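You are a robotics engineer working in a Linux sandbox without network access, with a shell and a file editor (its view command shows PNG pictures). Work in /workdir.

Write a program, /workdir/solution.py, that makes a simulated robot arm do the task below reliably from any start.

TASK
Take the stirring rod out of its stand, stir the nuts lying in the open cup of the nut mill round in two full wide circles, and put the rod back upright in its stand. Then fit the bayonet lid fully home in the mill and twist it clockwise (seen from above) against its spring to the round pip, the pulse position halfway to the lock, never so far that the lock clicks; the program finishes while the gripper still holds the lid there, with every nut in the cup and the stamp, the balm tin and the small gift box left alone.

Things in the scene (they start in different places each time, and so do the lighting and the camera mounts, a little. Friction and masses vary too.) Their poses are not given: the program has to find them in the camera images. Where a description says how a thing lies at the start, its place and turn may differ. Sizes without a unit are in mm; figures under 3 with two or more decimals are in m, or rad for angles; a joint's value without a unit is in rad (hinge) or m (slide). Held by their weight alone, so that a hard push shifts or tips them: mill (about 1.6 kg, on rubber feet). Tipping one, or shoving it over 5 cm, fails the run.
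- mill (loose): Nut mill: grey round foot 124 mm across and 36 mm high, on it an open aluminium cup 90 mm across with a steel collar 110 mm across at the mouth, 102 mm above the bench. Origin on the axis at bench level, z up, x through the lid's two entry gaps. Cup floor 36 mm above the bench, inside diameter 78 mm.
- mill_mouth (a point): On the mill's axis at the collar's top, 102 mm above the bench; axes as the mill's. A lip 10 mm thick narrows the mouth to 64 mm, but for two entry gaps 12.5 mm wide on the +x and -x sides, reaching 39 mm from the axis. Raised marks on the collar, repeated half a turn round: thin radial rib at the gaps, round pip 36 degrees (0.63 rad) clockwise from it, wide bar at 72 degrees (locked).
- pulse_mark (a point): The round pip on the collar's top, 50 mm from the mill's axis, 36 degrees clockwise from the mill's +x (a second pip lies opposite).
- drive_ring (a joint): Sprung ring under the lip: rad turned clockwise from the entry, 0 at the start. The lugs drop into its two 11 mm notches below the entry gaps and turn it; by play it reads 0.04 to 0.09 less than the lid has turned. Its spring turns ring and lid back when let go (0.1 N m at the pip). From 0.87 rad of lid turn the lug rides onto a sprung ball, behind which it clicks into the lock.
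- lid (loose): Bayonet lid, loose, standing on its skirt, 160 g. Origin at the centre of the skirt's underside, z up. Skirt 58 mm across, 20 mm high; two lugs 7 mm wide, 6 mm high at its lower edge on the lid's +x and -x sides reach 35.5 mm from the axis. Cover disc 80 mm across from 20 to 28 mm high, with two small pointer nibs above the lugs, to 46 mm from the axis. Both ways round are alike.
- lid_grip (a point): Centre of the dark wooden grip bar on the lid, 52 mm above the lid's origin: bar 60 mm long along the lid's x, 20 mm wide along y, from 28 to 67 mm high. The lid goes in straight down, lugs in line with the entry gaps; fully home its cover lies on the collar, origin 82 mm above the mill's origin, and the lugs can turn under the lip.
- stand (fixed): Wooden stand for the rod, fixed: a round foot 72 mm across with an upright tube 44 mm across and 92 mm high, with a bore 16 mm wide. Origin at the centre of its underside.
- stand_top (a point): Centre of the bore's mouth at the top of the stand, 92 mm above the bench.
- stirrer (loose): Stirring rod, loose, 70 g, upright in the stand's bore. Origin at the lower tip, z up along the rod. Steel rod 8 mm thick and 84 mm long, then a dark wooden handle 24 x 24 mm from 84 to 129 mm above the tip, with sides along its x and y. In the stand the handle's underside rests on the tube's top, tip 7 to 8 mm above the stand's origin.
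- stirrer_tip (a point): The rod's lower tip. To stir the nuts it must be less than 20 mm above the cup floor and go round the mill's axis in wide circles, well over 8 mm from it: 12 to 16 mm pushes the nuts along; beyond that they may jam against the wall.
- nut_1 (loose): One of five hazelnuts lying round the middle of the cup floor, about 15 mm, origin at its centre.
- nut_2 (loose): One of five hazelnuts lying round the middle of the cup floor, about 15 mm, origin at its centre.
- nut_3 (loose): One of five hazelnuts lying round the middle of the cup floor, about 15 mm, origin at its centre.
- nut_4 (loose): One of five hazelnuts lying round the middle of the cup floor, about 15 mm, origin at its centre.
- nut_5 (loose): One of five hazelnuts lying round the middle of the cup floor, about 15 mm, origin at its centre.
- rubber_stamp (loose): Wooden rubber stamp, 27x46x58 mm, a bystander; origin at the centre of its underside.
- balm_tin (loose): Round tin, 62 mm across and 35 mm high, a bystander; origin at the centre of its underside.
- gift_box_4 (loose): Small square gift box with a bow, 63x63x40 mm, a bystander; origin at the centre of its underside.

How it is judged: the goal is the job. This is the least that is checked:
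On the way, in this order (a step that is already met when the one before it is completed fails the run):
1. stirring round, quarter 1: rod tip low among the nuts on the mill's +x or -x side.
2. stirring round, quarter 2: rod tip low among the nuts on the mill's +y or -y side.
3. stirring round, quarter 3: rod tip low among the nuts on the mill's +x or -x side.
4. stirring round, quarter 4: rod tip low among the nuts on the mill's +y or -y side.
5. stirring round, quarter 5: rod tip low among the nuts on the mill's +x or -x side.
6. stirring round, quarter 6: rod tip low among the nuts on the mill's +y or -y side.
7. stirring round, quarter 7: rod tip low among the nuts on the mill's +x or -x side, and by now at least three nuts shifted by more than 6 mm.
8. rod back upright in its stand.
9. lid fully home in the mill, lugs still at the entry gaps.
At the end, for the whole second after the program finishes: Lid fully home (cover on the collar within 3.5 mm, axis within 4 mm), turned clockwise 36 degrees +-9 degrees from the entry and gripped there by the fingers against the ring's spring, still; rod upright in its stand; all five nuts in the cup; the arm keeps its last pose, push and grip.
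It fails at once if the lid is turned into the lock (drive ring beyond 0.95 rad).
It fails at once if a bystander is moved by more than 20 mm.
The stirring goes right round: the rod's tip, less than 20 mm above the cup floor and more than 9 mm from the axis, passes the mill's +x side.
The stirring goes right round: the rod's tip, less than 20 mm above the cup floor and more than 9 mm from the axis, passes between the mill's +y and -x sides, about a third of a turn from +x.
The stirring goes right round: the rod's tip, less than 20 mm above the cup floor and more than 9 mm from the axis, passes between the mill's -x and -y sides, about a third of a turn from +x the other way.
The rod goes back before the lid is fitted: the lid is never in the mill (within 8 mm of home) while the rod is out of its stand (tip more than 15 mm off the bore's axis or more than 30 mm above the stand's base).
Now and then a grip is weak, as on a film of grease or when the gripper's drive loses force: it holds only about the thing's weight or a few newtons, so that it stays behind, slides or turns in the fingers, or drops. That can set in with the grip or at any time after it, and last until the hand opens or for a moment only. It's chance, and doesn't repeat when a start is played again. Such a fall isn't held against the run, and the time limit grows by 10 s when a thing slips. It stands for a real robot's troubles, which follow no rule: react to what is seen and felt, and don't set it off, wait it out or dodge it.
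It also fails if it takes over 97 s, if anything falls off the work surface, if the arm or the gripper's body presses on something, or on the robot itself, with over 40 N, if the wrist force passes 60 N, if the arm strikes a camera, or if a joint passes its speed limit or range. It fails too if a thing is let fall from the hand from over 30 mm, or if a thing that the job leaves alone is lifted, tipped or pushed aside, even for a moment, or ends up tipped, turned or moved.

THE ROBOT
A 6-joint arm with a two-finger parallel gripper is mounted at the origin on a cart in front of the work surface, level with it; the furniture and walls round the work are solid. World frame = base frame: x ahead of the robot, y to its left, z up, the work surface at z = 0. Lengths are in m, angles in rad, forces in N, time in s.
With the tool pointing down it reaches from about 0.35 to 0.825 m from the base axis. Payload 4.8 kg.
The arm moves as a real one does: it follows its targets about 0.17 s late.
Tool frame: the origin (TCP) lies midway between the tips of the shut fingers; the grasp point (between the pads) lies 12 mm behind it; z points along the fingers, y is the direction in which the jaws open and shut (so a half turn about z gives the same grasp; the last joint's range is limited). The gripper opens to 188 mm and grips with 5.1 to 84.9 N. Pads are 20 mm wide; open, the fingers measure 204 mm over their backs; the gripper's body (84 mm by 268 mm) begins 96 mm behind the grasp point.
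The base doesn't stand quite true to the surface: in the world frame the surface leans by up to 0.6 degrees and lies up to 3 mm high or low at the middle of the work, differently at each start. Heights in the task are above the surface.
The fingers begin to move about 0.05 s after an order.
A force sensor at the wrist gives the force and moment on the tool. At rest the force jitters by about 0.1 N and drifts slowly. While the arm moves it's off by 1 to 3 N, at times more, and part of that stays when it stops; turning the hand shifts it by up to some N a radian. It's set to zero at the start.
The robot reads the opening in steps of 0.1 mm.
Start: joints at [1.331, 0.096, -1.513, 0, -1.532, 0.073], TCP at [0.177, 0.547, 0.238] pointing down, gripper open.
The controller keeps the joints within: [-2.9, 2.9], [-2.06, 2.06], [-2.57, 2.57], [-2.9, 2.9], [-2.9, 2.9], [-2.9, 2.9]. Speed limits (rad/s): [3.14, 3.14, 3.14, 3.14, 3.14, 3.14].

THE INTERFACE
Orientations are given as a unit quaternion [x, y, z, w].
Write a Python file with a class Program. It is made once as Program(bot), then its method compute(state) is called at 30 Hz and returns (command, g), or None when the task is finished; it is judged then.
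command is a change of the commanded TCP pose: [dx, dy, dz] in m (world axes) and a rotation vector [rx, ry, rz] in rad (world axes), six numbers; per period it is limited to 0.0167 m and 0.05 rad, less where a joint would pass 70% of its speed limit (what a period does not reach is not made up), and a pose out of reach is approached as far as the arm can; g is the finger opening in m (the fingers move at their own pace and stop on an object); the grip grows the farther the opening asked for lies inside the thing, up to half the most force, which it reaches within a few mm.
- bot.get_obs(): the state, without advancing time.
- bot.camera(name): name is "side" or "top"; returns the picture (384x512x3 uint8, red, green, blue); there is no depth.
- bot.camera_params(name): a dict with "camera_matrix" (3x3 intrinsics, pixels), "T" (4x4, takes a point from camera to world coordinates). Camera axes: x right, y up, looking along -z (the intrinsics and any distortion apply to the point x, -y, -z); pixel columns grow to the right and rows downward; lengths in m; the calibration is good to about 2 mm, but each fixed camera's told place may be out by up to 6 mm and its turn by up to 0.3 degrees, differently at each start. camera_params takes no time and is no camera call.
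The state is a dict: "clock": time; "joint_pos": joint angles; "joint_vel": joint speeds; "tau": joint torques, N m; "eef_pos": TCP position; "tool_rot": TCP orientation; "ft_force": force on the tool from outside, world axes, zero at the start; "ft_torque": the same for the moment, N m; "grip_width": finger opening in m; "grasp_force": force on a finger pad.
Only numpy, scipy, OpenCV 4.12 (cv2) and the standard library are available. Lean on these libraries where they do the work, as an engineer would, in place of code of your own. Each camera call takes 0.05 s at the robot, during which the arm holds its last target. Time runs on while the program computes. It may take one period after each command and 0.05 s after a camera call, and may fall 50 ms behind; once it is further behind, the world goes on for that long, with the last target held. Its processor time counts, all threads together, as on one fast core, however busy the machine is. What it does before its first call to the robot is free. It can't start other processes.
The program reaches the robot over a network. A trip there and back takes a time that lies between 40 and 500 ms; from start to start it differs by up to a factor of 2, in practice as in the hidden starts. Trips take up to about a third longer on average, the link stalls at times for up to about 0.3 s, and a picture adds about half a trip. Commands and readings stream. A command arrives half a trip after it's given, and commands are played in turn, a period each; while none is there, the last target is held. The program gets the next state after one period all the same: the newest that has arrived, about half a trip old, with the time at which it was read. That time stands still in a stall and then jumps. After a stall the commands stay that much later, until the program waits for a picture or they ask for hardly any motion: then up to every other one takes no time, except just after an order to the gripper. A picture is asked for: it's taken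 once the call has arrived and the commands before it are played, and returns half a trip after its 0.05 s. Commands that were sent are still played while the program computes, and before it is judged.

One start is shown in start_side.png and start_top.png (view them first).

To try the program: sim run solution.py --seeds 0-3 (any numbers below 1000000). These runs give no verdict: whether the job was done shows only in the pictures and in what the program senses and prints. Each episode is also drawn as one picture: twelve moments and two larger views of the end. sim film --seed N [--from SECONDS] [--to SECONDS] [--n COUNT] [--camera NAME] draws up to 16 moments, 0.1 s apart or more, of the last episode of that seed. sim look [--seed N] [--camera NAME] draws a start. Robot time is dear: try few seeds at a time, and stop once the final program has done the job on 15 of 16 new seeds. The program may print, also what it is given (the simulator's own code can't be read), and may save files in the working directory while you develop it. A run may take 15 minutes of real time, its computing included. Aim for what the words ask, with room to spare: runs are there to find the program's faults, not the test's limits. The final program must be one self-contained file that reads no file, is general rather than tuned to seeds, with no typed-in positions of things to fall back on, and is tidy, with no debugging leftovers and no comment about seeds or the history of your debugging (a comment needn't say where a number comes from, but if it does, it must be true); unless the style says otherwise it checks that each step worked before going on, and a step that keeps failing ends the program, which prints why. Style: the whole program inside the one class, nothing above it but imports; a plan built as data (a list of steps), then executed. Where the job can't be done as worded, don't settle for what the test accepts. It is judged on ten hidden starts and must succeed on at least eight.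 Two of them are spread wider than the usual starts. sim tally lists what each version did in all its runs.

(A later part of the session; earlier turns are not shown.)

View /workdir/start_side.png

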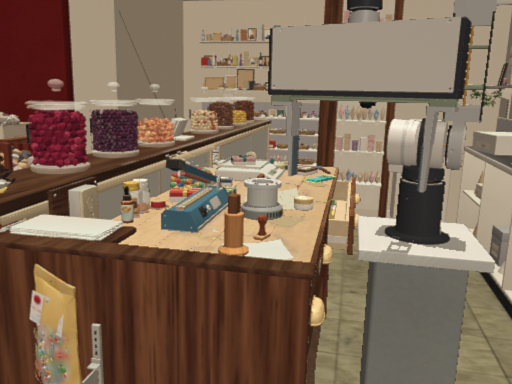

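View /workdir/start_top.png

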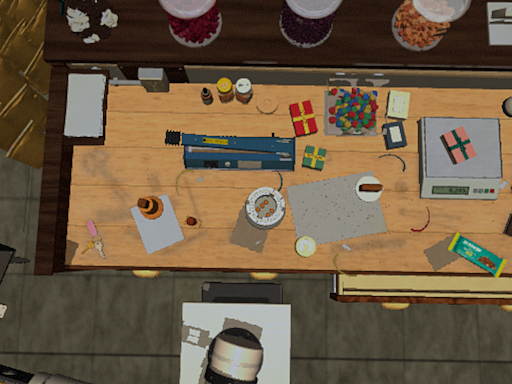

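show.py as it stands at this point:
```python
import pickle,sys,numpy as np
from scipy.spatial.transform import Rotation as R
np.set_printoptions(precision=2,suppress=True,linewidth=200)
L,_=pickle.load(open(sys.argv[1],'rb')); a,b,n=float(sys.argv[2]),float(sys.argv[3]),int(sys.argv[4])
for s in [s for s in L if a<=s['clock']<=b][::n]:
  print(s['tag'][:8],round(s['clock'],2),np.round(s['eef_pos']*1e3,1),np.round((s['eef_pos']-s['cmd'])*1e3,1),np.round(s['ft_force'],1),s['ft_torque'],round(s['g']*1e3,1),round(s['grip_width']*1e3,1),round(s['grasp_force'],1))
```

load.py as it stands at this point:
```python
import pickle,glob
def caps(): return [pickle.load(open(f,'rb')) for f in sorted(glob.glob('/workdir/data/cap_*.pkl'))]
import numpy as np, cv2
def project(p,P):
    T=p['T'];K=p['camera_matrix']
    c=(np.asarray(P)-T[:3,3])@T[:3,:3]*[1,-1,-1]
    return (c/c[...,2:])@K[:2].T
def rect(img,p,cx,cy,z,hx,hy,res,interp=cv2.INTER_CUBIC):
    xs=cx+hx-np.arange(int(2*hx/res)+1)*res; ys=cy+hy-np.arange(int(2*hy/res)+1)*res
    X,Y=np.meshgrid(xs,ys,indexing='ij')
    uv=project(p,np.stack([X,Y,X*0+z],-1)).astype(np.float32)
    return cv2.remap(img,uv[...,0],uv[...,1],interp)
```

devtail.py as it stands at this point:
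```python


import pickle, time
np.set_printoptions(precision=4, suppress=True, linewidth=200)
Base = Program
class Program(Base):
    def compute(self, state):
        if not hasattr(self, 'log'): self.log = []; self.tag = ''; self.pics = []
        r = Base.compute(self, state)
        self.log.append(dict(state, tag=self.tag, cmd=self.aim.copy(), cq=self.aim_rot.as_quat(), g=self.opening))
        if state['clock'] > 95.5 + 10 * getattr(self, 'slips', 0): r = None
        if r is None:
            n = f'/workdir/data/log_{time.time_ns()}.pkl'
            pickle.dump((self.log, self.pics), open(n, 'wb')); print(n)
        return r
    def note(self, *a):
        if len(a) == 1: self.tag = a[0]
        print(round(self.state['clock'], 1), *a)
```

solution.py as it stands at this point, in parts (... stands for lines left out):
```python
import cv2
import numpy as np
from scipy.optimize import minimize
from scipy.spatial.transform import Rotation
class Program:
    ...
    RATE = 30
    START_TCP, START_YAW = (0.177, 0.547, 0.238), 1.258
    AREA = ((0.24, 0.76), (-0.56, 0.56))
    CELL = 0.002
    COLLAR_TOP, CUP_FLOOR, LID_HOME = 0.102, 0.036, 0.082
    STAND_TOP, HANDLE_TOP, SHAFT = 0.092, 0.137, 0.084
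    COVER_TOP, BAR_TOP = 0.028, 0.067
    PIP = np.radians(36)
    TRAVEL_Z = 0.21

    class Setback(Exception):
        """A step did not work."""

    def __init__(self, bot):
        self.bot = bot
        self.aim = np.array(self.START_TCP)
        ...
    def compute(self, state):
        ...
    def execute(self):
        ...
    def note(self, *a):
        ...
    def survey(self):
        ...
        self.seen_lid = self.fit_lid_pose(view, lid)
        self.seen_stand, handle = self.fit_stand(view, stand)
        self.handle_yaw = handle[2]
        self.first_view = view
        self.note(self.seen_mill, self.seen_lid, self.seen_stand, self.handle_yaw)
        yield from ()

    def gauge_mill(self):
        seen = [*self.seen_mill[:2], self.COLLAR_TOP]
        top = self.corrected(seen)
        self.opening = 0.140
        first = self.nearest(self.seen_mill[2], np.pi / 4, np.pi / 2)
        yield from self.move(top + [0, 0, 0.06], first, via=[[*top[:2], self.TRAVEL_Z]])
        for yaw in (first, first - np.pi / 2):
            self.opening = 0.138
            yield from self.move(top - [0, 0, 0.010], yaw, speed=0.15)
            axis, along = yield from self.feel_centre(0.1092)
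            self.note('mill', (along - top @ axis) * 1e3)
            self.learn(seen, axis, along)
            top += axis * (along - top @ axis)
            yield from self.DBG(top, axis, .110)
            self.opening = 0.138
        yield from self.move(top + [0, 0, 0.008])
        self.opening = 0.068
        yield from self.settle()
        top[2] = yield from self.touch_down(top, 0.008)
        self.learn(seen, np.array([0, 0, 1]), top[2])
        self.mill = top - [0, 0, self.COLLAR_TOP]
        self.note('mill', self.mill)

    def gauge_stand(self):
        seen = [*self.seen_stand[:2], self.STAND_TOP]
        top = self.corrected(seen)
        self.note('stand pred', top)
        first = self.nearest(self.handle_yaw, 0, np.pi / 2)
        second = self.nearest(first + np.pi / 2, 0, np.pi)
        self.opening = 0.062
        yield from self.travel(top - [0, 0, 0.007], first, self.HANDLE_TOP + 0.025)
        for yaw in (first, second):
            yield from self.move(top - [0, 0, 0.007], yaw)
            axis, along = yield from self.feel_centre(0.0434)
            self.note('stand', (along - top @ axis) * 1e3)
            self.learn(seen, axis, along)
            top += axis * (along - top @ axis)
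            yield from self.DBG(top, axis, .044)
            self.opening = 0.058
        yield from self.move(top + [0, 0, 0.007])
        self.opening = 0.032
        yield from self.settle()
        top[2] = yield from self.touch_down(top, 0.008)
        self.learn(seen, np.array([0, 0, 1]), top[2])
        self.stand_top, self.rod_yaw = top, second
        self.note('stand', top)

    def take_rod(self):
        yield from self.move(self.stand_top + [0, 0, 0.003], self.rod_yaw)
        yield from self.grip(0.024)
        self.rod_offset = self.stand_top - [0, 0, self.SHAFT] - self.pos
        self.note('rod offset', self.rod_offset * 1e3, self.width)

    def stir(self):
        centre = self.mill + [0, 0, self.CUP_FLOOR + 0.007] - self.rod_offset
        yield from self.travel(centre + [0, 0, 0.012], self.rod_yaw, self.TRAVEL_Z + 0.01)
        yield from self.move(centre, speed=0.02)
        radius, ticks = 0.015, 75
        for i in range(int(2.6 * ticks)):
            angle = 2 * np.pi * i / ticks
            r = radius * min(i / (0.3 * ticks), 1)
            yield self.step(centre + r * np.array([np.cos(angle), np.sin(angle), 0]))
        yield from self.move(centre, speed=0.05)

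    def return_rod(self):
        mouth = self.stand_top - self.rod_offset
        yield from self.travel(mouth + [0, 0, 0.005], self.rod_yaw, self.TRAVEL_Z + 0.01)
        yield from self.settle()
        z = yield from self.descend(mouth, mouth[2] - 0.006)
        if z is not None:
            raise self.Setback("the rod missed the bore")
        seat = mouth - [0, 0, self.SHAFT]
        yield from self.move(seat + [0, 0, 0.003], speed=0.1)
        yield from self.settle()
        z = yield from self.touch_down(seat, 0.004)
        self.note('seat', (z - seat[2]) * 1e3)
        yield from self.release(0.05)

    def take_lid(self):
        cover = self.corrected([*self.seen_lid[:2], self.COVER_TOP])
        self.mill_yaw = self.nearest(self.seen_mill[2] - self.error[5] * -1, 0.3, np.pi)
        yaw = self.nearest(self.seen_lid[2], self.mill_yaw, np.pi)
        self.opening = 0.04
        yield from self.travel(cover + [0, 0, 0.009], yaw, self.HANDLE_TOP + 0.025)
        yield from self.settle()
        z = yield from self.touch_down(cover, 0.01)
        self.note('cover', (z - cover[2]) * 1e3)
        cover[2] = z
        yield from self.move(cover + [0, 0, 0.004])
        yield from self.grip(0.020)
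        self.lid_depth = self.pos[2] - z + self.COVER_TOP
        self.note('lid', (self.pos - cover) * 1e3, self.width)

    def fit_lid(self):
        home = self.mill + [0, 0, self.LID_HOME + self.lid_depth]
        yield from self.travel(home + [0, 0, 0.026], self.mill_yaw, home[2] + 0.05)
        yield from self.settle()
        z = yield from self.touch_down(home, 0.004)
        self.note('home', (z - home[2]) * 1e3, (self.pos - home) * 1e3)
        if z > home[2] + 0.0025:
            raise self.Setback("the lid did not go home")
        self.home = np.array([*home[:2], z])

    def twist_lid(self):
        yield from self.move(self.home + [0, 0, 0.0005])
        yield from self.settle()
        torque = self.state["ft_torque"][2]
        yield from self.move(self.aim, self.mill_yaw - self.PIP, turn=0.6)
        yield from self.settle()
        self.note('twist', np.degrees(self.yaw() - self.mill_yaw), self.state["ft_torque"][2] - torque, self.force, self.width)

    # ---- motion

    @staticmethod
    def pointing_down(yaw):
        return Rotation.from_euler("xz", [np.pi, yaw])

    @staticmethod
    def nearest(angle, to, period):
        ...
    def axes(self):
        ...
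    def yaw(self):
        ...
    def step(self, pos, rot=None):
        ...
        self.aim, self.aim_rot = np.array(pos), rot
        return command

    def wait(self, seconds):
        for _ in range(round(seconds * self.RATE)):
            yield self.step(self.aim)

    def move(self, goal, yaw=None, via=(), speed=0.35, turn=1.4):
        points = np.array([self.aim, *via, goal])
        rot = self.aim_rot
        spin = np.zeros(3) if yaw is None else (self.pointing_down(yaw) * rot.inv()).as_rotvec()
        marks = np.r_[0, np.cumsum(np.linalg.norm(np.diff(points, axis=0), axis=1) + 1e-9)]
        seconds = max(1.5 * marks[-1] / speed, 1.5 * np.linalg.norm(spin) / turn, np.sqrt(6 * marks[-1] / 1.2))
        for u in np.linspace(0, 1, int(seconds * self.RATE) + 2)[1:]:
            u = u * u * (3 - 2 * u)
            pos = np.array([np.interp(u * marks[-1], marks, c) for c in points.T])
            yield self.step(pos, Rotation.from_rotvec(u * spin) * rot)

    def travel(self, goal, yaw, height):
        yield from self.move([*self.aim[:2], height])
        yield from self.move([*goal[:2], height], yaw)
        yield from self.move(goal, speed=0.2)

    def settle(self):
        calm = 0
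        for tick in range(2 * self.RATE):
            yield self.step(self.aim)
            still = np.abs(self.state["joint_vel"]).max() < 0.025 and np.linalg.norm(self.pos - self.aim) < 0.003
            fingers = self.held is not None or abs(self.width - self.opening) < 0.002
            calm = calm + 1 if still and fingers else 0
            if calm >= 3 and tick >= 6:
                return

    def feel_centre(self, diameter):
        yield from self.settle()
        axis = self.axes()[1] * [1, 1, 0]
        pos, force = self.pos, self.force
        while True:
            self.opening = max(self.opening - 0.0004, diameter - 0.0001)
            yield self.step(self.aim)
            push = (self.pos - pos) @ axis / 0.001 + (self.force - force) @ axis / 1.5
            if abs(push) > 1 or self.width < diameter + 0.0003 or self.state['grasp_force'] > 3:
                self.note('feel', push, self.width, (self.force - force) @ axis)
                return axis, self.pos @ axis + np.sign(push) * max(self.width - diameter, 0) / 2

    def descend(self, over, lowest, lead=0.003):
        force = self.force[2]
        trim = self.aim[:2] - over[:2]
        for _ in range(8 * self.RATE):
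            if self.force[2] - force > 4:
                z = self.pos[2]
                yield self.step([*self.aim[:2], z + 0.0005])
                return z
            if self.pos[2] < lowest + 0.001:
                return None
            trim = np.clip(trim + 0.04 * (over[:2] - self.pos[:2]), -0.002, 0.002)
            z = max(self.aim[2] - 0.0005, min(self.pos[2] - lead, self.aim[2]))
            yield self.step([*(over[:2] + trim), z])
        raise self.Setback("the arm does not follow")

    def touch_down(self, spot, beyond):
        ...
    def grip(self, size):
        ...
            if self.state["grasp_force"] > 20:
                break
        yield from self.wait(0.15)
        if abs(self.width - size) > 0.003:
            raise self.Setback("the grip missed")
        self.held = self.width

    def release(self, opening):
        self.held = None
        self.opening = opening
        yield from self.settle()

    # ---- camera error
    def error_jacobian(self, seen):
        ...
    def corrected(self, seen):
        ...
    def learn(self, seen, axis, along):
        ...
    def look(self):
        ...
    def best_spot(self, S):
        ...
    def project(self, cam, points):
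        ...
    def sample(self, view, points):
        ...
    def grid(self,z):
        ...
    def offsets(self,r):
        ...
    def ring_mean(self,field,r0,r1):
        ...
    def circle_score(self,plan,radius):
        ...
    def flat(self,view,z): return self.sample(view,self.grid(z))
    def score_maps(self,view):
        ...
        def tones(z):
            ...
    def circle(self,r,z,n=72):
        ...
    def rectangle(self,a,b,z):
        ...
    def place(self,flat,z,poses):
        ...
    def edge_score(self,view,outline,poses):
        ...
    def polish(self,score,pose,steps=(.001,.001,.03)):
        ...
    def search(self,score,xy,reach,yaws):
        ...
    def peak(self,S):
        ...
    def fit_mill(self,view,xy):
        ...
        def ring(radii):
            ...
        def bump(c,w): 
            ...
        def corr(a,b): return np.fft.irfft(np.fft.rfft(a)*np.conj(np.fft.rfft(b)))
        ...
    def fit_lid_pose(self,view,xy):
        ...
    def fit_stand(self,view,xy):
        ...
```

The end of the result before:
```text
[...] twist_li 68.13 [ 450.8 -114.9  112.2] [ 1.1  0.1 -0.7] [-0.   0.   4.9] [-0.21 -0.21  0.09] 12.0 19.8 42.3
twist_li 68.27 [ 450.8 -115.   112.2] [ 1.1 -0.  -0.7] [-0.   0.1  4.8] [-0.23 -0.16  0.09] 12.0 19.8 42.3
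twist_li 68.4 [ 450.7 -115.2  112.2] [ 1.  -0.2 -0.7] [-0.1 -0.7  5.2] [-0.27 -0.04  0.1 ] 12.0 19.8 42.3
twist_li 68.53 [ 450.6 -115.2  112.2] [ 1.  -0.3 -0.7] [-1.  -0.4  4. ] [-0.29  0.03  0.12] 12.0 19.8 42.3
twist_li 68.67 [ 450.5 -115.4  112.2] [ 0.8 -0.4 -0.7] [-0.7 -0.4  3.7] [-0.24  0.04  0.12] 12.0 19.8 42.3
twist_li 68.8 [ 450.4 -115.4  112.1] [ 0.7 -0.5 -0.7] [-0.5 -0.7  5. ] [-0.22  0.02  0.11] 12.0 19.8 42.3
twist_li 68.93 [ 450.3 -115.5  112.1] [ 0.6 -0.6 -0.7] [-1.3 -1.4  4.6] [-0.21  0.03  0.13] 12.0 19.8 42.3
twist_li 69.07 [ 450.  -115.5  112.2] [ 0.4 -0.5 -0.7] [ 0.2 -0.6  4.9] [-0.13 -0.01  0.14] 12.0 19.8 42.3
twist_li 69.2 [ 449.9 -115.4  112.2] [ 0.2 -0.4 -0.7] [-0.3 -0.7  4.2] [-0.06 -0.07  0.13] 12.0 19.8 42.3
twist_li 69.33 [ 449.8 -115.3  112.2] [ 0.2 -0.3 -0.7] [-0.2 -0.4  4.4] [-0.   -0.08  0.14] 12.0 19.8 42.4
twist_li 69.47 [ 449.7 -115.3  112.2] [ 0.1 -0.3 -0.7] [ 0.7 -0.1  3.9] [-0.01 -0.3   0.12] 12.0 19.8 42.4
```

```bash
cd /workdir; f=data/log_1799215127688395301.pkl; python3 -c "
import pickle,numpy as np
L,_=pickle.load(open('$f','rb'))
print([(round(s['clock'],2),round(np.linalg.norm(s['ft_force']))) for s in L if np.linalg.norm(s['ft_force'])>10])"; python3 show.py $f 46.5 53.5 3;  python3 show.py $f 56.5 60 3
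```

```text
[(51.07, 13), (51.1, 23), (51.13, 29), (51.16, 32), (51.2, 33), (51.23, 33), (51.27, 33), (51.3, 33), (51.33, 34), (51.35, 33), (51.4, 33), (51.43, 33), (51.46, 33), (51.49, 33), (51.53, 33), (51.57, 33), (51.58, 33), (51.63, 33), (51.67, 33), (51.7, 33), (51.73, 33), (51.77, 33), (51.8, 33), (51.83, 33), (51.87, 33), (51.89, 33), (51.92, 33), (51.97, 33), (51.99, 33), (52.02, 33), (52.07, 33), (52.1, 33), (52.13, 33), (52.17, 34), (52.19, 33), (52.23, 33), (52.27, 33), (52.3, 33), (52.33, 33), (52.37, 33), (52.4, 33), (52.43, 33), (52.47, 33), (52.5, 33), (52.53, 33), (52.57, 33), (52.59, 34), (52.63, 33), (52.67, 33), (52.69, 33), (52.73, 34), (52.77, 33), (52.79, 33), (52.83, 33), (52.87, 34), (52.9, 33), (52.92, 33), (52.97, 33), (53.0, 33), (53.03, 28), (53.07, 17), (53.1, 13), (53.11, 13)]
return_r 46.5 [ 473.6 -304.8  222.3] [-7.  76.5  2.3] [-0.3 -0.2 -1. ] [-0.03  0.01 -0.01] 16.0 23.8 42.4
return_r 46.59 [ 477.2 -331.9  222.2] [-3.4 49.4  7.1] [ 0.7 -0.2 -1.9] [-0.08 -0.04 -0.  ] 16.0 23.8 42.4
return_r 46.7 [ 477.6 -359.3  221.9] [-3.  22.  18.2] [-0.6 -1.4 -1.3] [-0.12 -0.01 -0.01] 16.0 23.8 42.4
return_r 46.8 [ 478.9 -373.7  221.6] [-1.6  7.6 31. ] [ 0.6 -0.1 -0.6] [-0.07 -0.07  0.  ] 16.0 23.8 42.4
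return_r 46.89 [ 479.4 -379.1  220.4] [-1.2  2.2 39.7] [ 1.2 -0.6  0.1] [-0.08 -0.06 -0.  ] 16.0 23.8 42.4
return_r 47.0 [ 479.4 -380.5  216. ] [-1.2  0.9 37.6] [-0.5  0.3  0.5] [0.01 0.05 0.  ] 16.0 23.8 42.4
return_r 47.09 [ 481.6 -381.9  206.7] [ 1.  -0.6 28.3] [ 0.5 -0.6 -0.9] [ 0.01 -0.01 -0.  ] 16.0 23.8 42.4
return_r 47.2 [ 481.5 -381.9  192.7] [ 0.9 -0.5 14.2] [ 1.  -0.2 -0.8] [ 0.    0.01 -0.01] 16.0 23.8 42.4
return_r 47.3 [ 480.8 -381.4  183.8] [ 0.3 -0.1  5.3] [-0.6 -0.2 -2. ] [-0.03  0.02 -0.  ] 16.0 23.8 42.4
return_r 47.39 [ 480.8 -381.4  180.8] [ 0.2 -0.1  2.3] [-0.2  0.2 -1.4] [-0.01  0.01  0.01] 16.0 23.8 42.4
return_r 47.5 [ 480.8 -381.4  179.8] [ 0.3 -0.1  1.3] [ 0.1 -0.1 -1.2] [-0.01  0.01  0.  ] 16.0 23.8 42.4
return_r 47.59 [ 480.8 -381.4  179.5] [ 0.2 -0.1  2.5] [ 0.  -0.3 -0.9] [ 0.   -0.01 -0.  ] 16.0 23.8 42.4
return_r 47.7 [ 480.7 -381.3  179.2] [ 0.2 -0.   3. ] [ 0.1 -0.1 -0.6] [-0.01  0.   -0.  ] 16.0 23.8 42.4
return_r 47.8 [ 480.7 -381.3  178.3] [0.2 0.  3. ] [ 0.2 -0.5 -1. ] [-0.    0.   -0.01] 16.0 23.8 42.4
return_r 47.9 [ 480.5 -381.2  177.2] [0.  0.1 3. ] [ 0.1  0.1 -0.8] [-0.    0.01  0.  ] 16.0 23.8 42.4
return_r 48.0 [ 480.5 -381.2  176.4] [0.1 0.1 3. ] [ 0.2  0.  -1.2] [-0.  0.  0.] 16.0 23.8 42.4
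return_r 48.1 [ 480.5 -381.2  175.3] [0.  0.2 3. ] [-0.3 -0.  -0.9] [-0.02  0.01 -0.01] 16.0 23.8 42.4
return_r 48.18 [ 480.5 -381.2  174.5] [0.  0.2 3. ] [ 0.1  0.  -0.9] [-0.01 -0.    0.01] 16.0 23.8 42.4
return_r 48.29 [ 480.5 -381.2  173.5] [-0.   0.2  3. ] [ 0.2  0.1 -1. ] [-0.   -0.01 -0.01] 16.0 23.8 42.4
return_r 48.39 [ 480.4 -381.4  172.6] [-0.1  0.   3. ] [ 0.2  0.3 -0.9] [ 0.01  0.01 -0.  ] 16.0 23.8 42.4
return_r 48.5 [ 480.3 -381.5  171.5] [-0.2 -0.1  3. ] [ 0.2  0.3 -1. ] [-0.01 -0.   -0.  ] 16.0 23.8 42.4
return_r 48.6 [ 480.3 -381.5  170.6] [-0.2 -0.1  3. ] [ 0.   0.3 -0.7] [0.01 0.01 0.01] 16.0 23.8 42.4
return_r 48.7 [ 480.3 -381.5  169.6] [-0.2 -0.1  3. ] [-0.2  0.4 -0.8] [-0.01 -0.   -0.01] 16.0 23.8 42.4
return_r 48.8 [ 480.4 -381.5  168.7] [-0.3 -0.2  3. ] [ 0.   0.3 -0.8] [-0. -0.  0.] 16.0 23.8 42.4
return_r 48.9 [ 480.4 -381.5  167.7] [-0.3 -0.2  3.7] [-0.1  0.2 -0.8] [-0.    0.01 -0.01] 16.0 23.8 42.4
return_r 49.0 [ 480.4 -381.5  166.7] [-0.2 -0.2  7.5] [ 0.3 -0.3 -0.8] [-0.   -0.    0.01] 16.0 23.8 42.4
return_r 49.1 [ 480.5 -381.6  165.4] [-0.1 -0.2 13.1] [-0.1 -0.3 -0.8] [-0.02  0.    0.  ] 16.0 23.8 42.4
return_r 49.19 [ 480.5 -381.6  162.5] [-0.1 -0.3 18.9] [ 0.6 -0.4 -0.1] [0.   0.01 0.  ] 16.0 23.8 42.4
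return_r 49.3 [ 480.5 -381.6  156.5] [-0.1 -0.2 22.5] [ 0.7 -0.   0.2] [-0.    0.   -0.01] 16.0 23.8 42.4
return_r 49.4 [ 480.4 -381.6  149. ] [-0.2 -0.2 24.9] [ 0.5  0.2 -0.2] [ 0.01 -0.01 -0.  ] 16.0 23.8 42.4
return_r 49.5 [ 480.4 -381.5  140. ] [-0.2 -0.2 25.6] [-0.2  0.8 -0.7] [-0.   -0.01 -0.01] 16.0 23.8 42.4
return_r 49.6 [ 480.4 -381.5  130.4] [-0.2 -0.1 24.6] [ 0.2 -0.1 -0.8] [-0.02  0.   -0.01] 16.0 23.8 42.4
return_r 49.7 [ 480.4 -381.3  120.7] [-0.1  0.  21.9] [-0.5  0.1 -0.8] [ 0.   -0.02  0.  ] 16.0 23.8 42.4
return_r 49.8 [ 480.4 -381.2  111.7] [-0.1  0.1 17.5] [ 0.2  0.2 -1.2] [ 0.01 -0.01 -0.01] 16.0 23.8 42.4
return_r 49.9 [ 480.4 -381.2  103.9] [-0.1  0.1 11.4] [-0.6 -1.  -1.1] [-0.01 -0.01 -0.  ] 16.0 23.8 42.4
return_r 49.98 [ 480.4 -381.2   98.8] [-0.2  0.1  6.3] [ 0.1 -0.4 -1.9] [-0.01 -0.   -0.  ] 16.0 23.8 42.4
return_r 50.1 [ 480.4 -381.2   94.6] [-0.2  0.1  2.1] [-0.  -0.3 -1.4] [ 0.01  0.   -0.01] 16.0 23.8 42.4
return_r 50.19 [ 480.5 -381.2   93.6] [-0.   0.1  1.1] [ 0.  -0.2 -1.2] [-0.01  0.01 -0.02] 16.0 23.8 42.4
return_r 50.29 [ 480.6 -381.3   93.2] [0.  0.  2.3] [-0.  -0.1 -1. ] [-0.    0.01 -0.  ] 16.0 23.8 42.4
return_r 50.4 [ 480.6 -381.3   93. ] [0.1 0.  3. ] [ 0.  -0.2 -0.8] [-0.01 -0.    0.01] 16.0 23.8 42.4
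return_r 50.5 [ 480.6 -381.3   92.2] [ 0.1 -0.   3. ] [-0.1 -0.2 -0.7] [-0.01  0.   -0.01] 16.0 23.8 42.4
return_r 50.6 [ 480.5 -381.2   91. ] [-0.1  0.1  3. ] [ 0.1  0.  -0.8] [-0.    0.01  0.  ] 16.0 23.8 42.4
return_r 50.7 [ 480.5 -381.3   90.2] [-0.   0.1  3. ] [ 0.3 -0.  -0.9] [-0.02 -0.    0.  ] 16.0 23.8 42.4
return_r 50.8 [ 480.5 -381.3   89.5] [-0.   0.1  3. ] [0.1 0.1 0.2] [-0.01 -0.    0.01] 16.0 23.8 42.4
return_r 50.9 [ 480.5 -381.3   89.4] [-0.   0.1 -0.5] [-0.2  0.4  4.7] [0.05 0.01 0.  ] 50.0 23.8 42.4
return_r 50.99 [ 480.6 -381.3   89.4] [ 0.   0.1 -0.5] [-0.1  0.4  7.2] [ 0.03 -0.01 -0.  ] 50.0 23.8 42.4
return_r 51.1 [ 475.3 -380.4   89.6] [-5.2  1.  -0.4] [-14.3   6.8  16.5] [1.44 2.46 0.02] 50.0 35.2 7.9
return_r 51.2 [ 469.5 -379.4   90.1] [-11.    2.    0.1] [-23.1   8.1  21.5] [1.92 5.03 0.13] 50.0 47.8 10.9
return_r 51.3 [ 468.7 -379.2   90.1] [-11.8   2.2   0.2] [-22.8   9.3  22.4] [2.19 5.01 0.11] 50.0 49.5 11.5
return_r 51.4 [ 468.6 -379.2   90.1] [-11.9   2.2   0.2] [-23.    9.   22.5] [2.1  5.09 0.08] 50.0 49.7 11.6
return_r 51.49 [ 468.6 -379.2   90.2] [-11.9   2.2   0.2] [-23.    9.   22.6] [2.1  5.07 0.1 ] 50.0 49.7 11.6
return_r 51.58 [ 468.6 -379.2   90.1] [-12.    2.2   0.2] [-22.9   9.1  22.5] [2.12 5.07 0.08] 50.0 49.7 11.6
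return_r 51.7 [ 468.6 -379.2   90.1] [-11.9   2.2   0.2] [-23.    9.   22.6] [2.12 5.06 0.1 ] 50.0 49.7 11.6
return_r 51.8 [ 468.6 -379.1   90.1] [-12.    2.2   0.2] [-22.9   9.   22.5] [2.1  5.06 0.11] 50.0 49.7 11.6
return_r 51.89 [ 468.6 -379.2   90.1] [-12.    2.2   0.2] [-23.    9.   22.5] [2.11 5.06 0.09] 50.0 49.7 11.6
return_r 51.99 [ 468.6 -379.2   90.1] [-12.    2.2   0.2] [-23.    9.   22.5] [2.12 5.07 0.09] 50.0 49.7 11.6
return_r 52.1 [ 468.6 -379.2   90.2] [-11.9   2.2   0.2] [-23.    9.1  22.6] [2.11 5.07 0.09] 50.0 49.7 11.6
return_r 52.19 [ 468.6 -379.2   90.1] [-12.    2.2   0.2] [-23.    9.   22.5] [2.1  5.07 0.1 ] 50.0 49.7 11.6
return_r 52.3 [ 468.6 -379.2   90.2] [-12.    2.2   0.2] [-23.    9.1  22.5] [2.11 5.07 0.09] 50.0 49.7 11.6
return_r 52.4 [ 468.6 -379.2   90.1] [-11.9   2.2   0.2] [-23.    8.9  22.5] [2.11 5.06 0.09] 50.0 49.7 11.6
return_r 52.5 [ 468.6 -379.2   90.1] [-12.    2.2   0.2] [-23.    9.   22.5] [2.09 5.08 0.09] 50.0 49.7 11.6
return_r 52.59 [ 468.6 -379.2   90.1] [-11.9   2.2   0.2] [-23.    9.1  22.6] [2.11 5.07 0.08] 50.0 49.7 11.6
return_r 52.69 [ 468.6 -379.2   90.1] [-11.9   2.2   0.2] [-23.    9.   22.5] [2.1  5.07 0.08] 50.0 49.7 11.6
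return_r 52.79 [ 468.6 -379.2   90.2] [-12.    2.2   0.2] [-23.    9.   22.3] [2.1  5.07 0.09] 50.0 49.7 11.6
take_lid 52.9 [ 468.6 -379.2   90.2] [-12.    2.2  -0.4] [-23.    9.   22.6] [2.11 5.07 0.1 ] 40.0 49.7 11.6
take_lid 53.0 [ 468.6 -379.2   90.1] [-12.    2.2  -8. ] [-23.    9.   22.5] [2.1  5.06 0.09] 40.0 49.7 11.6
take_lid 53.1 [ 472.  -379.8   89.9] [ -8.5   1.5 -22.2] [-6.8  3.3 10.4] [ 0.55  1.48 -0.  ] 40.0 42.3 5.2
take_lid 53.2 [ 473.3 -379.7   90. ] [ -7.3   1.7 -38.9] [-4.5 -1.5  0.3] [-0.22  0.59 -0.01] 40.0 40.2 0.6
take_lid 53.3 [ 478.7 -377.9   96.6] [ -1.9   3.4 -48.4] [ 0.7  0.6 -2.1] [ 0.01 -0.01  0.01] 40.0 40.0 0.0
take_lid 53.39 [ 482.4 -377.1  111.3] [  1.9   4.2 -45.9] [ 2.2  1.1 -0.5] [ 0.2  -0.15  0.  ] 40.0 40.0 0.0
take_lid 53.5 [ 482.1 -379.1  130.5] [  1.6   2.3 -31.5] [ 0.4 -0.8 -0.2] [-0.01 -0.01  0.  ] 40.0 40.0 0.0
take_lid 56.5 [415.6 275.7 165.5] [  1.1 -14.1   5.2] [ 0.   0.5 -0.2] [ 0.02  0.01 -0.01] 40.0 40.0 0.0
take_lid 56.6 [414.9 282.8 165.5] [ 0.4 -7.  13.5] [-0.   1.3 -0. ] [ 0.03  0.01 -0.01] 40.0 40.0 0.0
take_lid 56.7 [414.9 286.6 164.6] [ 0.4 -3.3 26.1] [ 0.2 -0.1  0.5] [-0.01  0.    0.01] 40.0 40.0 0.0
take_lid 56.8 [415.9 289.1 161.4] [ 1.4 -0.7 40.1] [-0.1 -0.6  1.4] [-0.04  0.03  0.01] 40.0 40.0 0.0
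take_lid 56.9 [416.8 290.8 151.8] [ 2.3  0.9 49.6] [-0.7 -0.1  0.1] [-0.04  0.01  0.  ] 40.0 40.0 0.0
take_lid 56.99 [416.  290.6 137.7] [ 1.5  0.7 54.9] [-0.3 -0.6  0.5] [-0.03  0.02 -0.  ] 40.0 40.0 0.0
take_lid 57.09 [415.5 290.4 120.7] [ 1.   0.6 55.9] [-0.1 -0.4 -0.9] [-0.03  0.01 -0.01] 40.0 40.0 0.0
take_lid 57.2 [415.4 290.4 100.8] [ 0.8  0.6 50.9] [-0.9 -0.8  1.3] [-0.03 -0.01 -0.01] 40.0 40.0 0.0
take_lid 57.29 [415.3 290.4  83.6] [ 0.8  0.6 43.9] [-0.2  0.7 -1.8] [-0.01  0.01  0.01] 40.0 40.0 0.0
take_lid 57.4 [415.1 290.3  64.9] [ 0.6  0.5 29. ] [-0.6 -0.6 -1.2] [-0.02 -0.    0.  ] 40.0 40.0 0.0
take_lid 57.5 [414.9 290.1  51. ] [ 0.4  0.3 15.1] [ 0.4 -0.7 -1.8] [-0.04 -0.    0.  ] 40.0 40.0 0.0
take_lid 57.59 [414.7 289.9  42.4] [0.1 0.1 6.5] [-0.4  0.6 -1.3] [-0.01  0.01  0.01] 40.0 40.0 0.0
take_lid 57.7 [414.7 289.9  38.3] [0.2 0.1 2.4] [ 0.4 -1.  -0.6] [-0.03  0.    0.01] 40.0 40.0 0.0
take_lid 57.8 [414.8 290.   37.2] [0.3 0.2 1.3] [ 0.1 -0.4 -0.1] [-0.03  0.01 -0.  ] 40.0 40.0 0.0
take_lid 57.88 [414.8 290.   36.9] [0.3 0.2 2.5] [ 0.2 -0.5 -0.1] [-0.03 -0.    0.01] 40.0 40.0 0.0
take_lid 58.0 [414.8 289.9  36.6] [0.3 0.1 3. ] [ 0.4 -0.5  0. ] [-0.03 -0.01  0.  ] 40.0 40.0 0.0
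take_lid 58.09 [414.7 289.9  35.8] [0.3 0.1 3. ] [ 0.  -0.7 -0.3] [-0.03  0.    0.  ] 40.0 40.0 0.0
take_lid 58.19 [414.5 289.8  34.7] [0.1 0.  3. ] [-0.3 -0.4 -0. ] [-0.03 -0.01 -0.01] 40.0 40.0 0.0
take_lid 58.3 [414.4 290.   33.8] [-0.1  0.2  3. ] [ 0.  -0.2  0.1] [-0.02 -0.    0.  ] 40.0 40.0 0.0
take_lid 58.4 [414.3 290.   32.8] [-0.1  0.2  3. ] [-0.1 -0.2 -0.2] [-0.03  0.   -0.01] 40.0 40.0 0.0
take_lid 58.5 [414.3 290.   31.9] [-0.2  0.2  3. ] [ 0.1 -0.3 -0.2] [-0.03 -0.    0.01] 40.0 40.0 0.0
take_lid 58.55 [414.3 290.   31.4] [-0.2  0.3  3. ] [ 0.1 -0.3  0.1] [-0.03  0.01  0.01] 40.0 40.0 0.0
take_lid 58.7 [414.3 289.9  30. ] [-0.2  0.2  2.6] [-0.5 -0.4 -0.4] [-0.02 -0.    0.  ] 40.0 40.0 0.0
take_lid 58.79 [414.3 290.   29.5] [-0.3  0.3  3. ] [-0.  -0.1 -0.2] [-0.03  0.    0.  ] 40.0 40.0 0.0
take_lid 58.89 [414.4 290.   29. ] [-0.2  0.3  3. ] [-0.3 -0.5 -0.1] [-0.02  0.02 -0.  ] 40.0 40.0 0.0
take_lid 59.0 [414.4 290.   27.9] [-0.2  0.3  3. ] [ 0.  -0.4 -0.2] [-0.03  0.01  0.  ] 40.0 40.0 0.0
take_lid 59.1 [414.3 290.   27.1] [-0.3  0.3  3. ] [ 0.2 -0.2 -0.1] [-0.02  0.01  0.  ] 40.0 40.0 0.0
take_lid 59.2 [414.4 290.   26.6] [-0.3  0.4  3. ] [-0.4 -0.4  1.1] [-0.03  0.04  0.  ] 40.0 40.0 0.5
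take_lid 59.3 [414.4 290.   26.5] [-0.3  0.4 -1.1] [-0.8 -0.3  6.3] [ 0.03  0.04 -0.  ] 40.0 40.0 3.4
take_lid 59.4 [414.4 290.   26.5] [-0.1  0.2 -4. ] [-1.1 -0.3  9.2] [0.06 0.05 0.01] 40.0 40.0 4.8
take_lid 59.5 [414.4 290.   26.5] [-0.1  0.1 -4.1] [-1.  -0.2  9.2] [0.05 0.03 0.02] 40.0 40.0 4.7
take_lid 59.6 [414.4 290.   26.5] [-0.1  0.1 -4. ] [-0.9 -0.2  9. ] [ 0.08 -0.01 -0.  ] 40.0 40.0 4.6
take_lid 59.7 [414.4 289.9  26.6] [-0.2  0.1 -4. ] [1.3 0.8 4.8] [ 0.24 -0.42  0.02] 40.0 40.0 2.4
take_lid 59.79 [413.9 289.5  26.6] [-0.6 -0.3 -3.9] [1.2 0.8 3. ] [ 0.21 -0.34 -0.  ] 40.0 40.0 1.7
take_lid 59.9 [412.5 288.5  26.8] [-2.  -1.4 -3.7] [-0.6 -0.2 -0.1] [-0.04  0.02 -0.  ] 40.0 40.0 0.0
take_lid 60.0 [412.5 288.4  27.6] [-2.1 -1.4 -2.9] [-0.  -0.4  0.1] [-0.01 -0.    0.  ] 40.0 40.0 0.0
```

```bash
cd /workdir; python3 - <<'E'
s=open('solution.py').read()
a=s.index("    def gauge_mill"); b=s.index("    # ---- motion")
s=s[:a]+'''    def gauge_mill(self):
        seen = [*self.seen_mill[:2], self.COLLAR_TOP]
        top = self.corrected(seen)
        first = self.nearest(self.seen_mill[2], np.pi / 4, np.pi / 2)
        self.opening = 0.138
        yield from self.travel(top - [0, 0, 0.010], first)
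        top = yield from self.gauge(seen, top, 0.010, (first, first - np.pi / 2), 0.1076, 0.134, 0.068)
        self.mill = top - [0, 0, self.COLLAR_TOP]
        self.note('mill', self.mill)

    def gauge_stand(self):
        seen = [*self.seen_stand[:2], self.STAND_TOP]
        top = self.corrected(seen)
        self.note('stand pred', top)
        first = self.nearest(self.handle_yaw, self.yaw() * 0, np.pi / 2)
        self.rod_yaw = self.nearest(first + np.pi / 2, 0, np.pi)
        self.opening = 0.060
        yield from self.travel(top - [0, 0, 0.007], first)
        self.stand_top = yield from self.gauge(seen, top, 0.007, (first, self.rod_yaw), 0.0433, 0.056, 0.032)
        self.note('stand', self.stand_top)

    def gauge(self, seen, top, depth, yaws, diameter, wide, narrow):
        for yaw in yaws:
            yield from self.move(top - [0, 0, depth], yaw)
            axis, along = yield from self.feel_centre(diameter)
            self.note('felt', (along - top @ axis) * 1e3)
            self.learn(seen, axis, along)
            top = top + axis * (along - top @ axis)
            self.opening = wide
        yield from self.move(top + [0, 0, 0.010])
        yield from self.wait_until(lambda: self.pos[2] > top[2] + 0.006)
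        yield from self.release(narrow)
        top[2] = yield from self.touch_down(top, 0.008)
        self.learn(seen, np.array([0, 0, 1]), top[2])
        yield from self.lift_off()
        return top

    def take_rod(self):
        yield from self.move(self.stand_top + [0, 0, 0.006], self.rod_yaw)
        held_at = yield from self.grip(0.024)
        self.rod_offset = self.stand_top - [0, 0, self.SHAFT] - held_at
        self.note('rod offset', self.rod_offset * 1e3, self.width)

    def stir(self):
        centre = self.mill + [0, 0, self.CUP_FLOOR + 0.007] - self.rod_offset
        height = self.CARRY_Z - self.rod_offset[2]
        yield from self.travel(centre + [0, 0, 0.045], self.rod_yaw, height)
        z = yield from self.descend(centre, centre[2] + 0.005, lead=0.008)
        self.note('cup', z)
        radius, ticks = 0.015, 70
        for i in range(int(2.6 * ticks)):
            angle = 2 * np.pi * i / ticks
            r = radius * min(i / (0.3 * ticks), 1)
            yield self.step(centre + r * np.array([np.cos(angle), np.sin(angle), 0]))
        yield from self.move(centre, speed=0.05)

    def return_rod(self):
        mouth = self.stand_top - self.rod_offset
        yield from self.travel(mouth + [0, 0, 0.040], self.rod_yaw, self.CARRY_Z - self.rod_offset[2])
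        seat = mouth - [0, 0, self.SHAFT]
        z = yield from self.touch_down(seat, 0.004, lead=0.008)
        self.note('seat', (z - seat[2]) * 1e3)
        if z > seat[2] + 0.04:
            raise self.Setback("the rod missed the bore")
        yield from self.release(0.04)

    def take_lid(self):
        cover = self.corrected([*self.seen_lid[:2], self.COVER_TOP])
        bar_yaw = self.seen_lid[2] + self.error[5]
        across, along = (self.clutter(self.first_view, self.seen_lid, bar_yaw + turn) for turn in (0, np.pi / 2))
        turn, size = (np.pi / 2, 0.060) if across > along + 20 else (0, 0.020)
        self.note('clutter', across, along)
        self.entry_yaw = self.nearest(self.seen_mill[2] + self.error[5] + turn, 0.3, np.pi)
        yaw = self.nearest(bar_yaw + turn, self.entry_yaw, np.pi)
        self.opening = size + 0.02
        yield from self.travel(cover + [0, 0, 0.005], yaw)
        held_at = yield from self.grip(size)
        self.lid_depth = held_at[2] - cover[2] + self.COVER_TOP
        self.note('lid', (self.pos - cover) * 1e3, self.width)

    def fit_lid(self):
        home = self.mill + [0, 0, self.LID_HOME + self.lid_depth]
        yield from self.travel(home + [0, 0, 0.055], self.entry_yaw, self.CARRY_Z + self.lid_depth)
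        z = yield from self.touch_down(home, 0.004, lead=0.007)
        self.note('home', (z - home[2]) * 1e3, (self.pos - home) * 1e3)
        if z > home[2] + 0.003:
            raise self.Setback("the lid did not go home")
        self.home = np.array([*home[:2], z])

    def twist_lid(self):
        yield from self.move(self.home + [0, 0, 0.001])
        yield from self.settle()
        torque = self.state["ft_torque"][2]
        yield from self.move(self.aim, self.entry_yaw - self.PIP, turn=0.7)
        yield from self.settle()
        self.note('twist', np.degrees(self.yaw() - self.entry_yaw), self.state["ft_torque"][2] - torque, self.force, self.width)

    def clutter(self, view, centre, yaw):
        x, y = np.meshgrid(np.arange(-0.052, 0.053, 0.004), np.arange(-0.144, 0.145, 0.004))
        body = (x + 1j * y)[np.hypot(x, y) > 0.06]
        bench = np.median(self.flat(view, 0).reshape(-1, 3), 0)
        tone = self.sample(view, self.place(body, 0.17, [*centre[:2], yaw]))[0] - bench
        return np.sum((tone[:, 0] < -1.2) & (tone[:, 2] - tone[:, 0] > 0.3))

'''+s[b:]
a=s.index("    def move(self"); b=s.index("    def settle")
s=s[:a]+'''    def wait_until(self, condition, seconds=2):
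        for _ in range(round(seconds * self.RATE)):
            if condition():
                return True
            yield self.step(self.aim)
        return False

    def move(self, goal, yaw=None, bend=None, speed=0.45, turn=1.4):
        start, goal, rot = self.aim, np.array(goal), self.aim_rot
        bend = (start + goal) / 2 if bend is None else np.array(bend)
        spin = np.zeros(3) if yaw is None else (self.pointing_down(yaw) * rot.inv()).as_rotvec()
        swing = np.arctan2(goal[1], goal[0]) - np.arctan2(start[1], start[0])
        u = np.linspace(0, 1, 61)[:, None]
        path = (1 - u) ** 2 * start + 2 * u * (1 - u) * bend + u ** 2 * goal
        marks = np.r_[0, np.cumsum(np.linalg.norm(np.diff(path, axis=0), axis=1) + 1e-9)]
        seconds = max(1.5 * marks[-1] / speed, 1.5 * np.linalg.norm(spin) / turn,
                      1.5 * (abs(spin[2] - swing) + 0.2 * abs(swing)) / 1.9, np.sqrt(6 * marks[-1] / 1.2))
        for u in np.linspace(0, 1, int(seconds * self.RATE) + 2)[1:]:
            u = u * u * (3 - 2 * u)
            pos = np.array([np.interp(u * marks[-1], marks, c) for c in path.T])
            yield self.step(pos, Rotation.from_rotvec(u * spin) * rot)

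    def travel(self, goal, yaw, height=TRAVEL_Z):
        if self.aim[2] < height:
            yield from self.move([*self.aim[:2], height], speed=0.3)
        near, far = sorted([self.aim, goal], key=lambda p: p[0])
        bend = None if self.held is None else [near[0], max(near[1], far[1], key=abs), height]
        yield from self.move([*goal[:2], height], yaw, bend)
        yield from self.move(goal, speed=0.25)

'''+s[b:]
a=s.index("    def descend(self"); b=s.index("    def release")
s=s[:a]+'''    def descend(self, over, lowest, lead=0.005):
        yield from self.wait_until(lambda: np.linalg.norm(self.pos - self.aim) < 0.005)
        rest = [self.force[2]]
        trim = self.aim[:2] - over[:2]
        for _ in range(10 * self.RATE):
            if self.force[2] - np.median(rest) > 4:
                z = self.pos[2]
                yield self.step([*self.aim[:2], z + 0.001])
                return z
            if self.pos[2] < lowest + 0.001:
                return None
            rest.append(self.force[2])
            trim = np.clip(trim + 0.04 * (over[:2] - self.pos[:2]), -0.002, 0.002)
            z = max(self.aim[2] - 0.0012, min(self.pos[2] - lead, self.aim[2]), lowest - 0.004)
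            yield self.step([*(over[:2] + trim), z])
        raise self.Setback("the arm does not follow")

    def touch_down(self, spot, beyond, lead=0.005):
        z = yield from self.descend(spot, spot[2] - beyond, lead)
        if z is None:
            raise self.Setback("nothing was felt where expected")
        return z

    def lift_off(self):
        z = self.pos[2]
        yield self.step([*self.aim[:2], z + 0.010])
        yield from self.wait_until(lambda: self.pos[2] > z + 0.001)

    def grip(self, size):
        yield from self.settle()
        self.opening = size - 0.008
        yield from self.wait_until(lambda: self.state["grasp_force"] > 3 and self.width < size + 0.001)
        held_at = self.pos
        yield from self.wait(0.15)
        if abs(self.width - size) > 0.003:
            raise self.Setback("the grip missed")
        self.held = self.width
        return held_at

'''+s[b:]
s=s.replace("    TRAVEL_Z = 0.21\n","    TRAVEL_Z, CARRY_Z = 0.21, 0.15\n")
s=s.replace("diameter - 0.0001)","diameter - 0.0001)").replace("self.opening - 0.0004","self.opening - 0.0005")
open('solution.py','w').write(s)
E
cat > devtail.py <<'E'


import pickle, time
np.set_printoptions(precision=4, suppress=True, linewidth=200)
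Base = Program
class Program(Base):
    def compute(self, state):
        if not hasattr(self, 'log'): self.log = []; self.tag = ''; self.pics = []
        r = Base.compute(self, state)
        self.log.append(dict(state, tag=self.tag, cmd=self.aim.copy(), cq=self.aim_rot.as_quat(), g=self.opening, held=self.held))
        if state['clock'] > 95.5 + 10 * getattr(self, 'slips', 0): r = None
        if r is None:
            n = f'/workdir/data/log_{time.time_ns()}.pkl'
            pickle.dump((self.log, self.pics), open(n, 'wb')); print(n)
            w = [s for s in self.log if s['held'] and s['grasp_force'] < 35]
            if w: print('WEAK', w[0]['clock'], w[-1]['clock'], len(w), min(s['grasp_force'] for s in w))
            k = max(self.log, key=lambda s: np.linalg.norm(s['ft_force'])); print('peak', k['tag'], k['clock'], k['ft_force'])
        return r
    def note(self, *a):
        if len(a) == 1: self.tag = a[0]
        print(round(self.state['clock'], 1), *a)
    def look(self):
        v = Base.look(self); self.pics.append(v); return v
E
python3 - <<'E'
import sys; sys.path.insert(0,'/workdir')
from load import *
from solution import Program
P=Program(None)
for d in caps():
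    view=(np.log(d['top'][0].astype(np.float32)+10),d['top_p'])
    l=P.fit_lid_pose(view,P.best_spot(P.score_maps(view)[1]))
    print(l.round(2),P.clutter(view,l,l[2]),P.clutter(view,l,l[2]+np.pi/2))
E
cat solution.py devtail.py > dev.py; sim run dev.py --seeds 0,7 2>&1 || sim run dev.py --seeds 0
```

```text
[0.49 0.28 0.68] 75 0
[0.55 0.27 0.73] 93 0
[0.41 0.29 1.81] 0 0
[0.47 0.27 2.16] 0 19
[ 0.6  -0.26  3.09] 75 77
[0.49 0.3  2.5 ] 0 8
[ 0.47 -0.23  1.73] 0 0
[0.61 0.33 1.39] 0 45
[ 0.45 -0.25  1.32] 0 33
[ 0.51 -0.22  1.06] 4 248
[0.46 0.31 2.71] 0 0
[0.45 0.25 0.89] 1 0
[0.48 0.4  1.08] 0 0
[ 0.48 -0.29  0.63] 0 0
[ 0.44 -0.25  2.3 ] 22 0
[ 0.57 -0.36  1.07] 1 16
seed 0: ran (57.44 s, 0.23 s of it while the program computed)
  peaks (forces smoothed over 0.04 s; joint_speed as a share of its limit): {'wrist_N': 19.07, 'joint_speed': 0.44}
  printed:
    0.0 survey
    0.0 [ 0.4327 -0.0915  2.5656] [0.5506 0.271  0.7267] [ 0.4579 -0.3597  0.0083] 1.3617467421682994
    0.0 gauge_mill
    5.7 feel -1.3931710692880666 0.114088 -0.8137859271501475
    5.7 felt -3.693778124282898
    9.6 feel 1.0699845302409852 0.110136 1.4764635651317914
    9.6 felt 1.9502553955285662
    12.0 mill [ 0.4286 -0.0912  0.003 ]
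    12.0 gauge_stand
    12.0 stand pred [ 0.4536 -0.3586  0.0953]
    16.3 feel 1.3443647099890303 0.045031999999999996 1.265531643922156
    16.3 felt 1.584227778869074
    19.2 feel 1.026987217918104 0.049296 0.8995236155804539
    19.2 felt 3.0316650920751975
    21.8 stand [ 0.4562 -0.3607  0.0933]
    21.8 take_rod
    22.7 rod offset [ -0.4038  -0.1745 -91.5037] 0.023815999999999997
    22.7 stir
    28.0 cup None
    34.4 return_rod
    42.7 seat -0.06556044515937387
    43.5 take_lid
    43.5 clutter 94 0
    48.3 lid [-0.3138 -0.0128  5.7306] 0.0598
    48.3 fit_lid
    54.0 home -1.246993685423553 [-0.087   0.0247 -1.2983]
    54.0 twist_lid
    56.1 twist -35.13250351442405 0.2245163485838921 [ 0.525  -0.3441 12.2267] 0.0598
    56.1 done
    /workdir/data/log_1799215384109996988.pkl
    peak twist_lid 54.1583 [-1.4839  0.8017 19.6755]
seed 7: ran (55.43 s, 0.23 s of it while the program computed)
  peaks (forces smoothed over 0.04 s; joint_speed as a share of its limit): {'wrist_N': 22.77, 'joint_speed': 0.6}
  printed:
    0.0 survey
    0.0 [ 0.4382 -0.0312  2.81  ] [0.6104 0.326  1.388 ] [ 0.3723 -0.2021  0.0271] 0.1569486645310595
    0.0 gauge_mill
    5.8 feel -1.0367892476711822 0.110344 -0.04933978818434046
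    5.8 felt -1.9816141762117878
    9.7 feel 1.4016385900788546 0.10868 2.1228339279096744
    9.7 felt 0.9157523561472841
    12.4 mill [ 0.436  -0.0314  0.002 ]
    12.4 gauge_stand
    12.4 stand pred [ 0.3703 -0.2021  0.094 ]
    16.5 feel 1.4056995511582766 0.045239999999999995 0.7703832888051653
    16.5 felt 1.6846043661755128
    19.6 feel 0.2414659753183973 0.043576 0.3378875445896095
    19.6 felt 0.9652892199521479
    22.0 stand [ 0.3696 -0.2039  0.0917]
    22.0 take_rod
    22.8 rod offset [ -0.5849  -0.1126 -92.2082] 0.023815999999999997
    22.8 stir
    27.0 cup None
    33.5 return_rod
    40.6 seat -0.07159102720444288
    41.3 take_lid
    41.3 clutter 0 45
    46.0 lid [-0.1886  1.094   5.8528] 0.01976
    46.0 fit_lid
    51.6 home -2.1349444337033923 [ 0.1129 -0.5293 -2.2858]
    51.6 twist_lid
    54.1 twist -35.84635333487688 0.07515594547849991 [ 0.0345 -0.4499 -2.5502] 0.01976
    54.1 done
    /workdir/data/log_1799215381053419482.pkl
    peak return_rod 40.7 [-4.5143  2.0539 24.1644]
seed 0 drawn, picture: /workdir/pics/film_22_0.png
seed 7 drawn, picture: /workdir/pics/film_22_7.png
2 run
```

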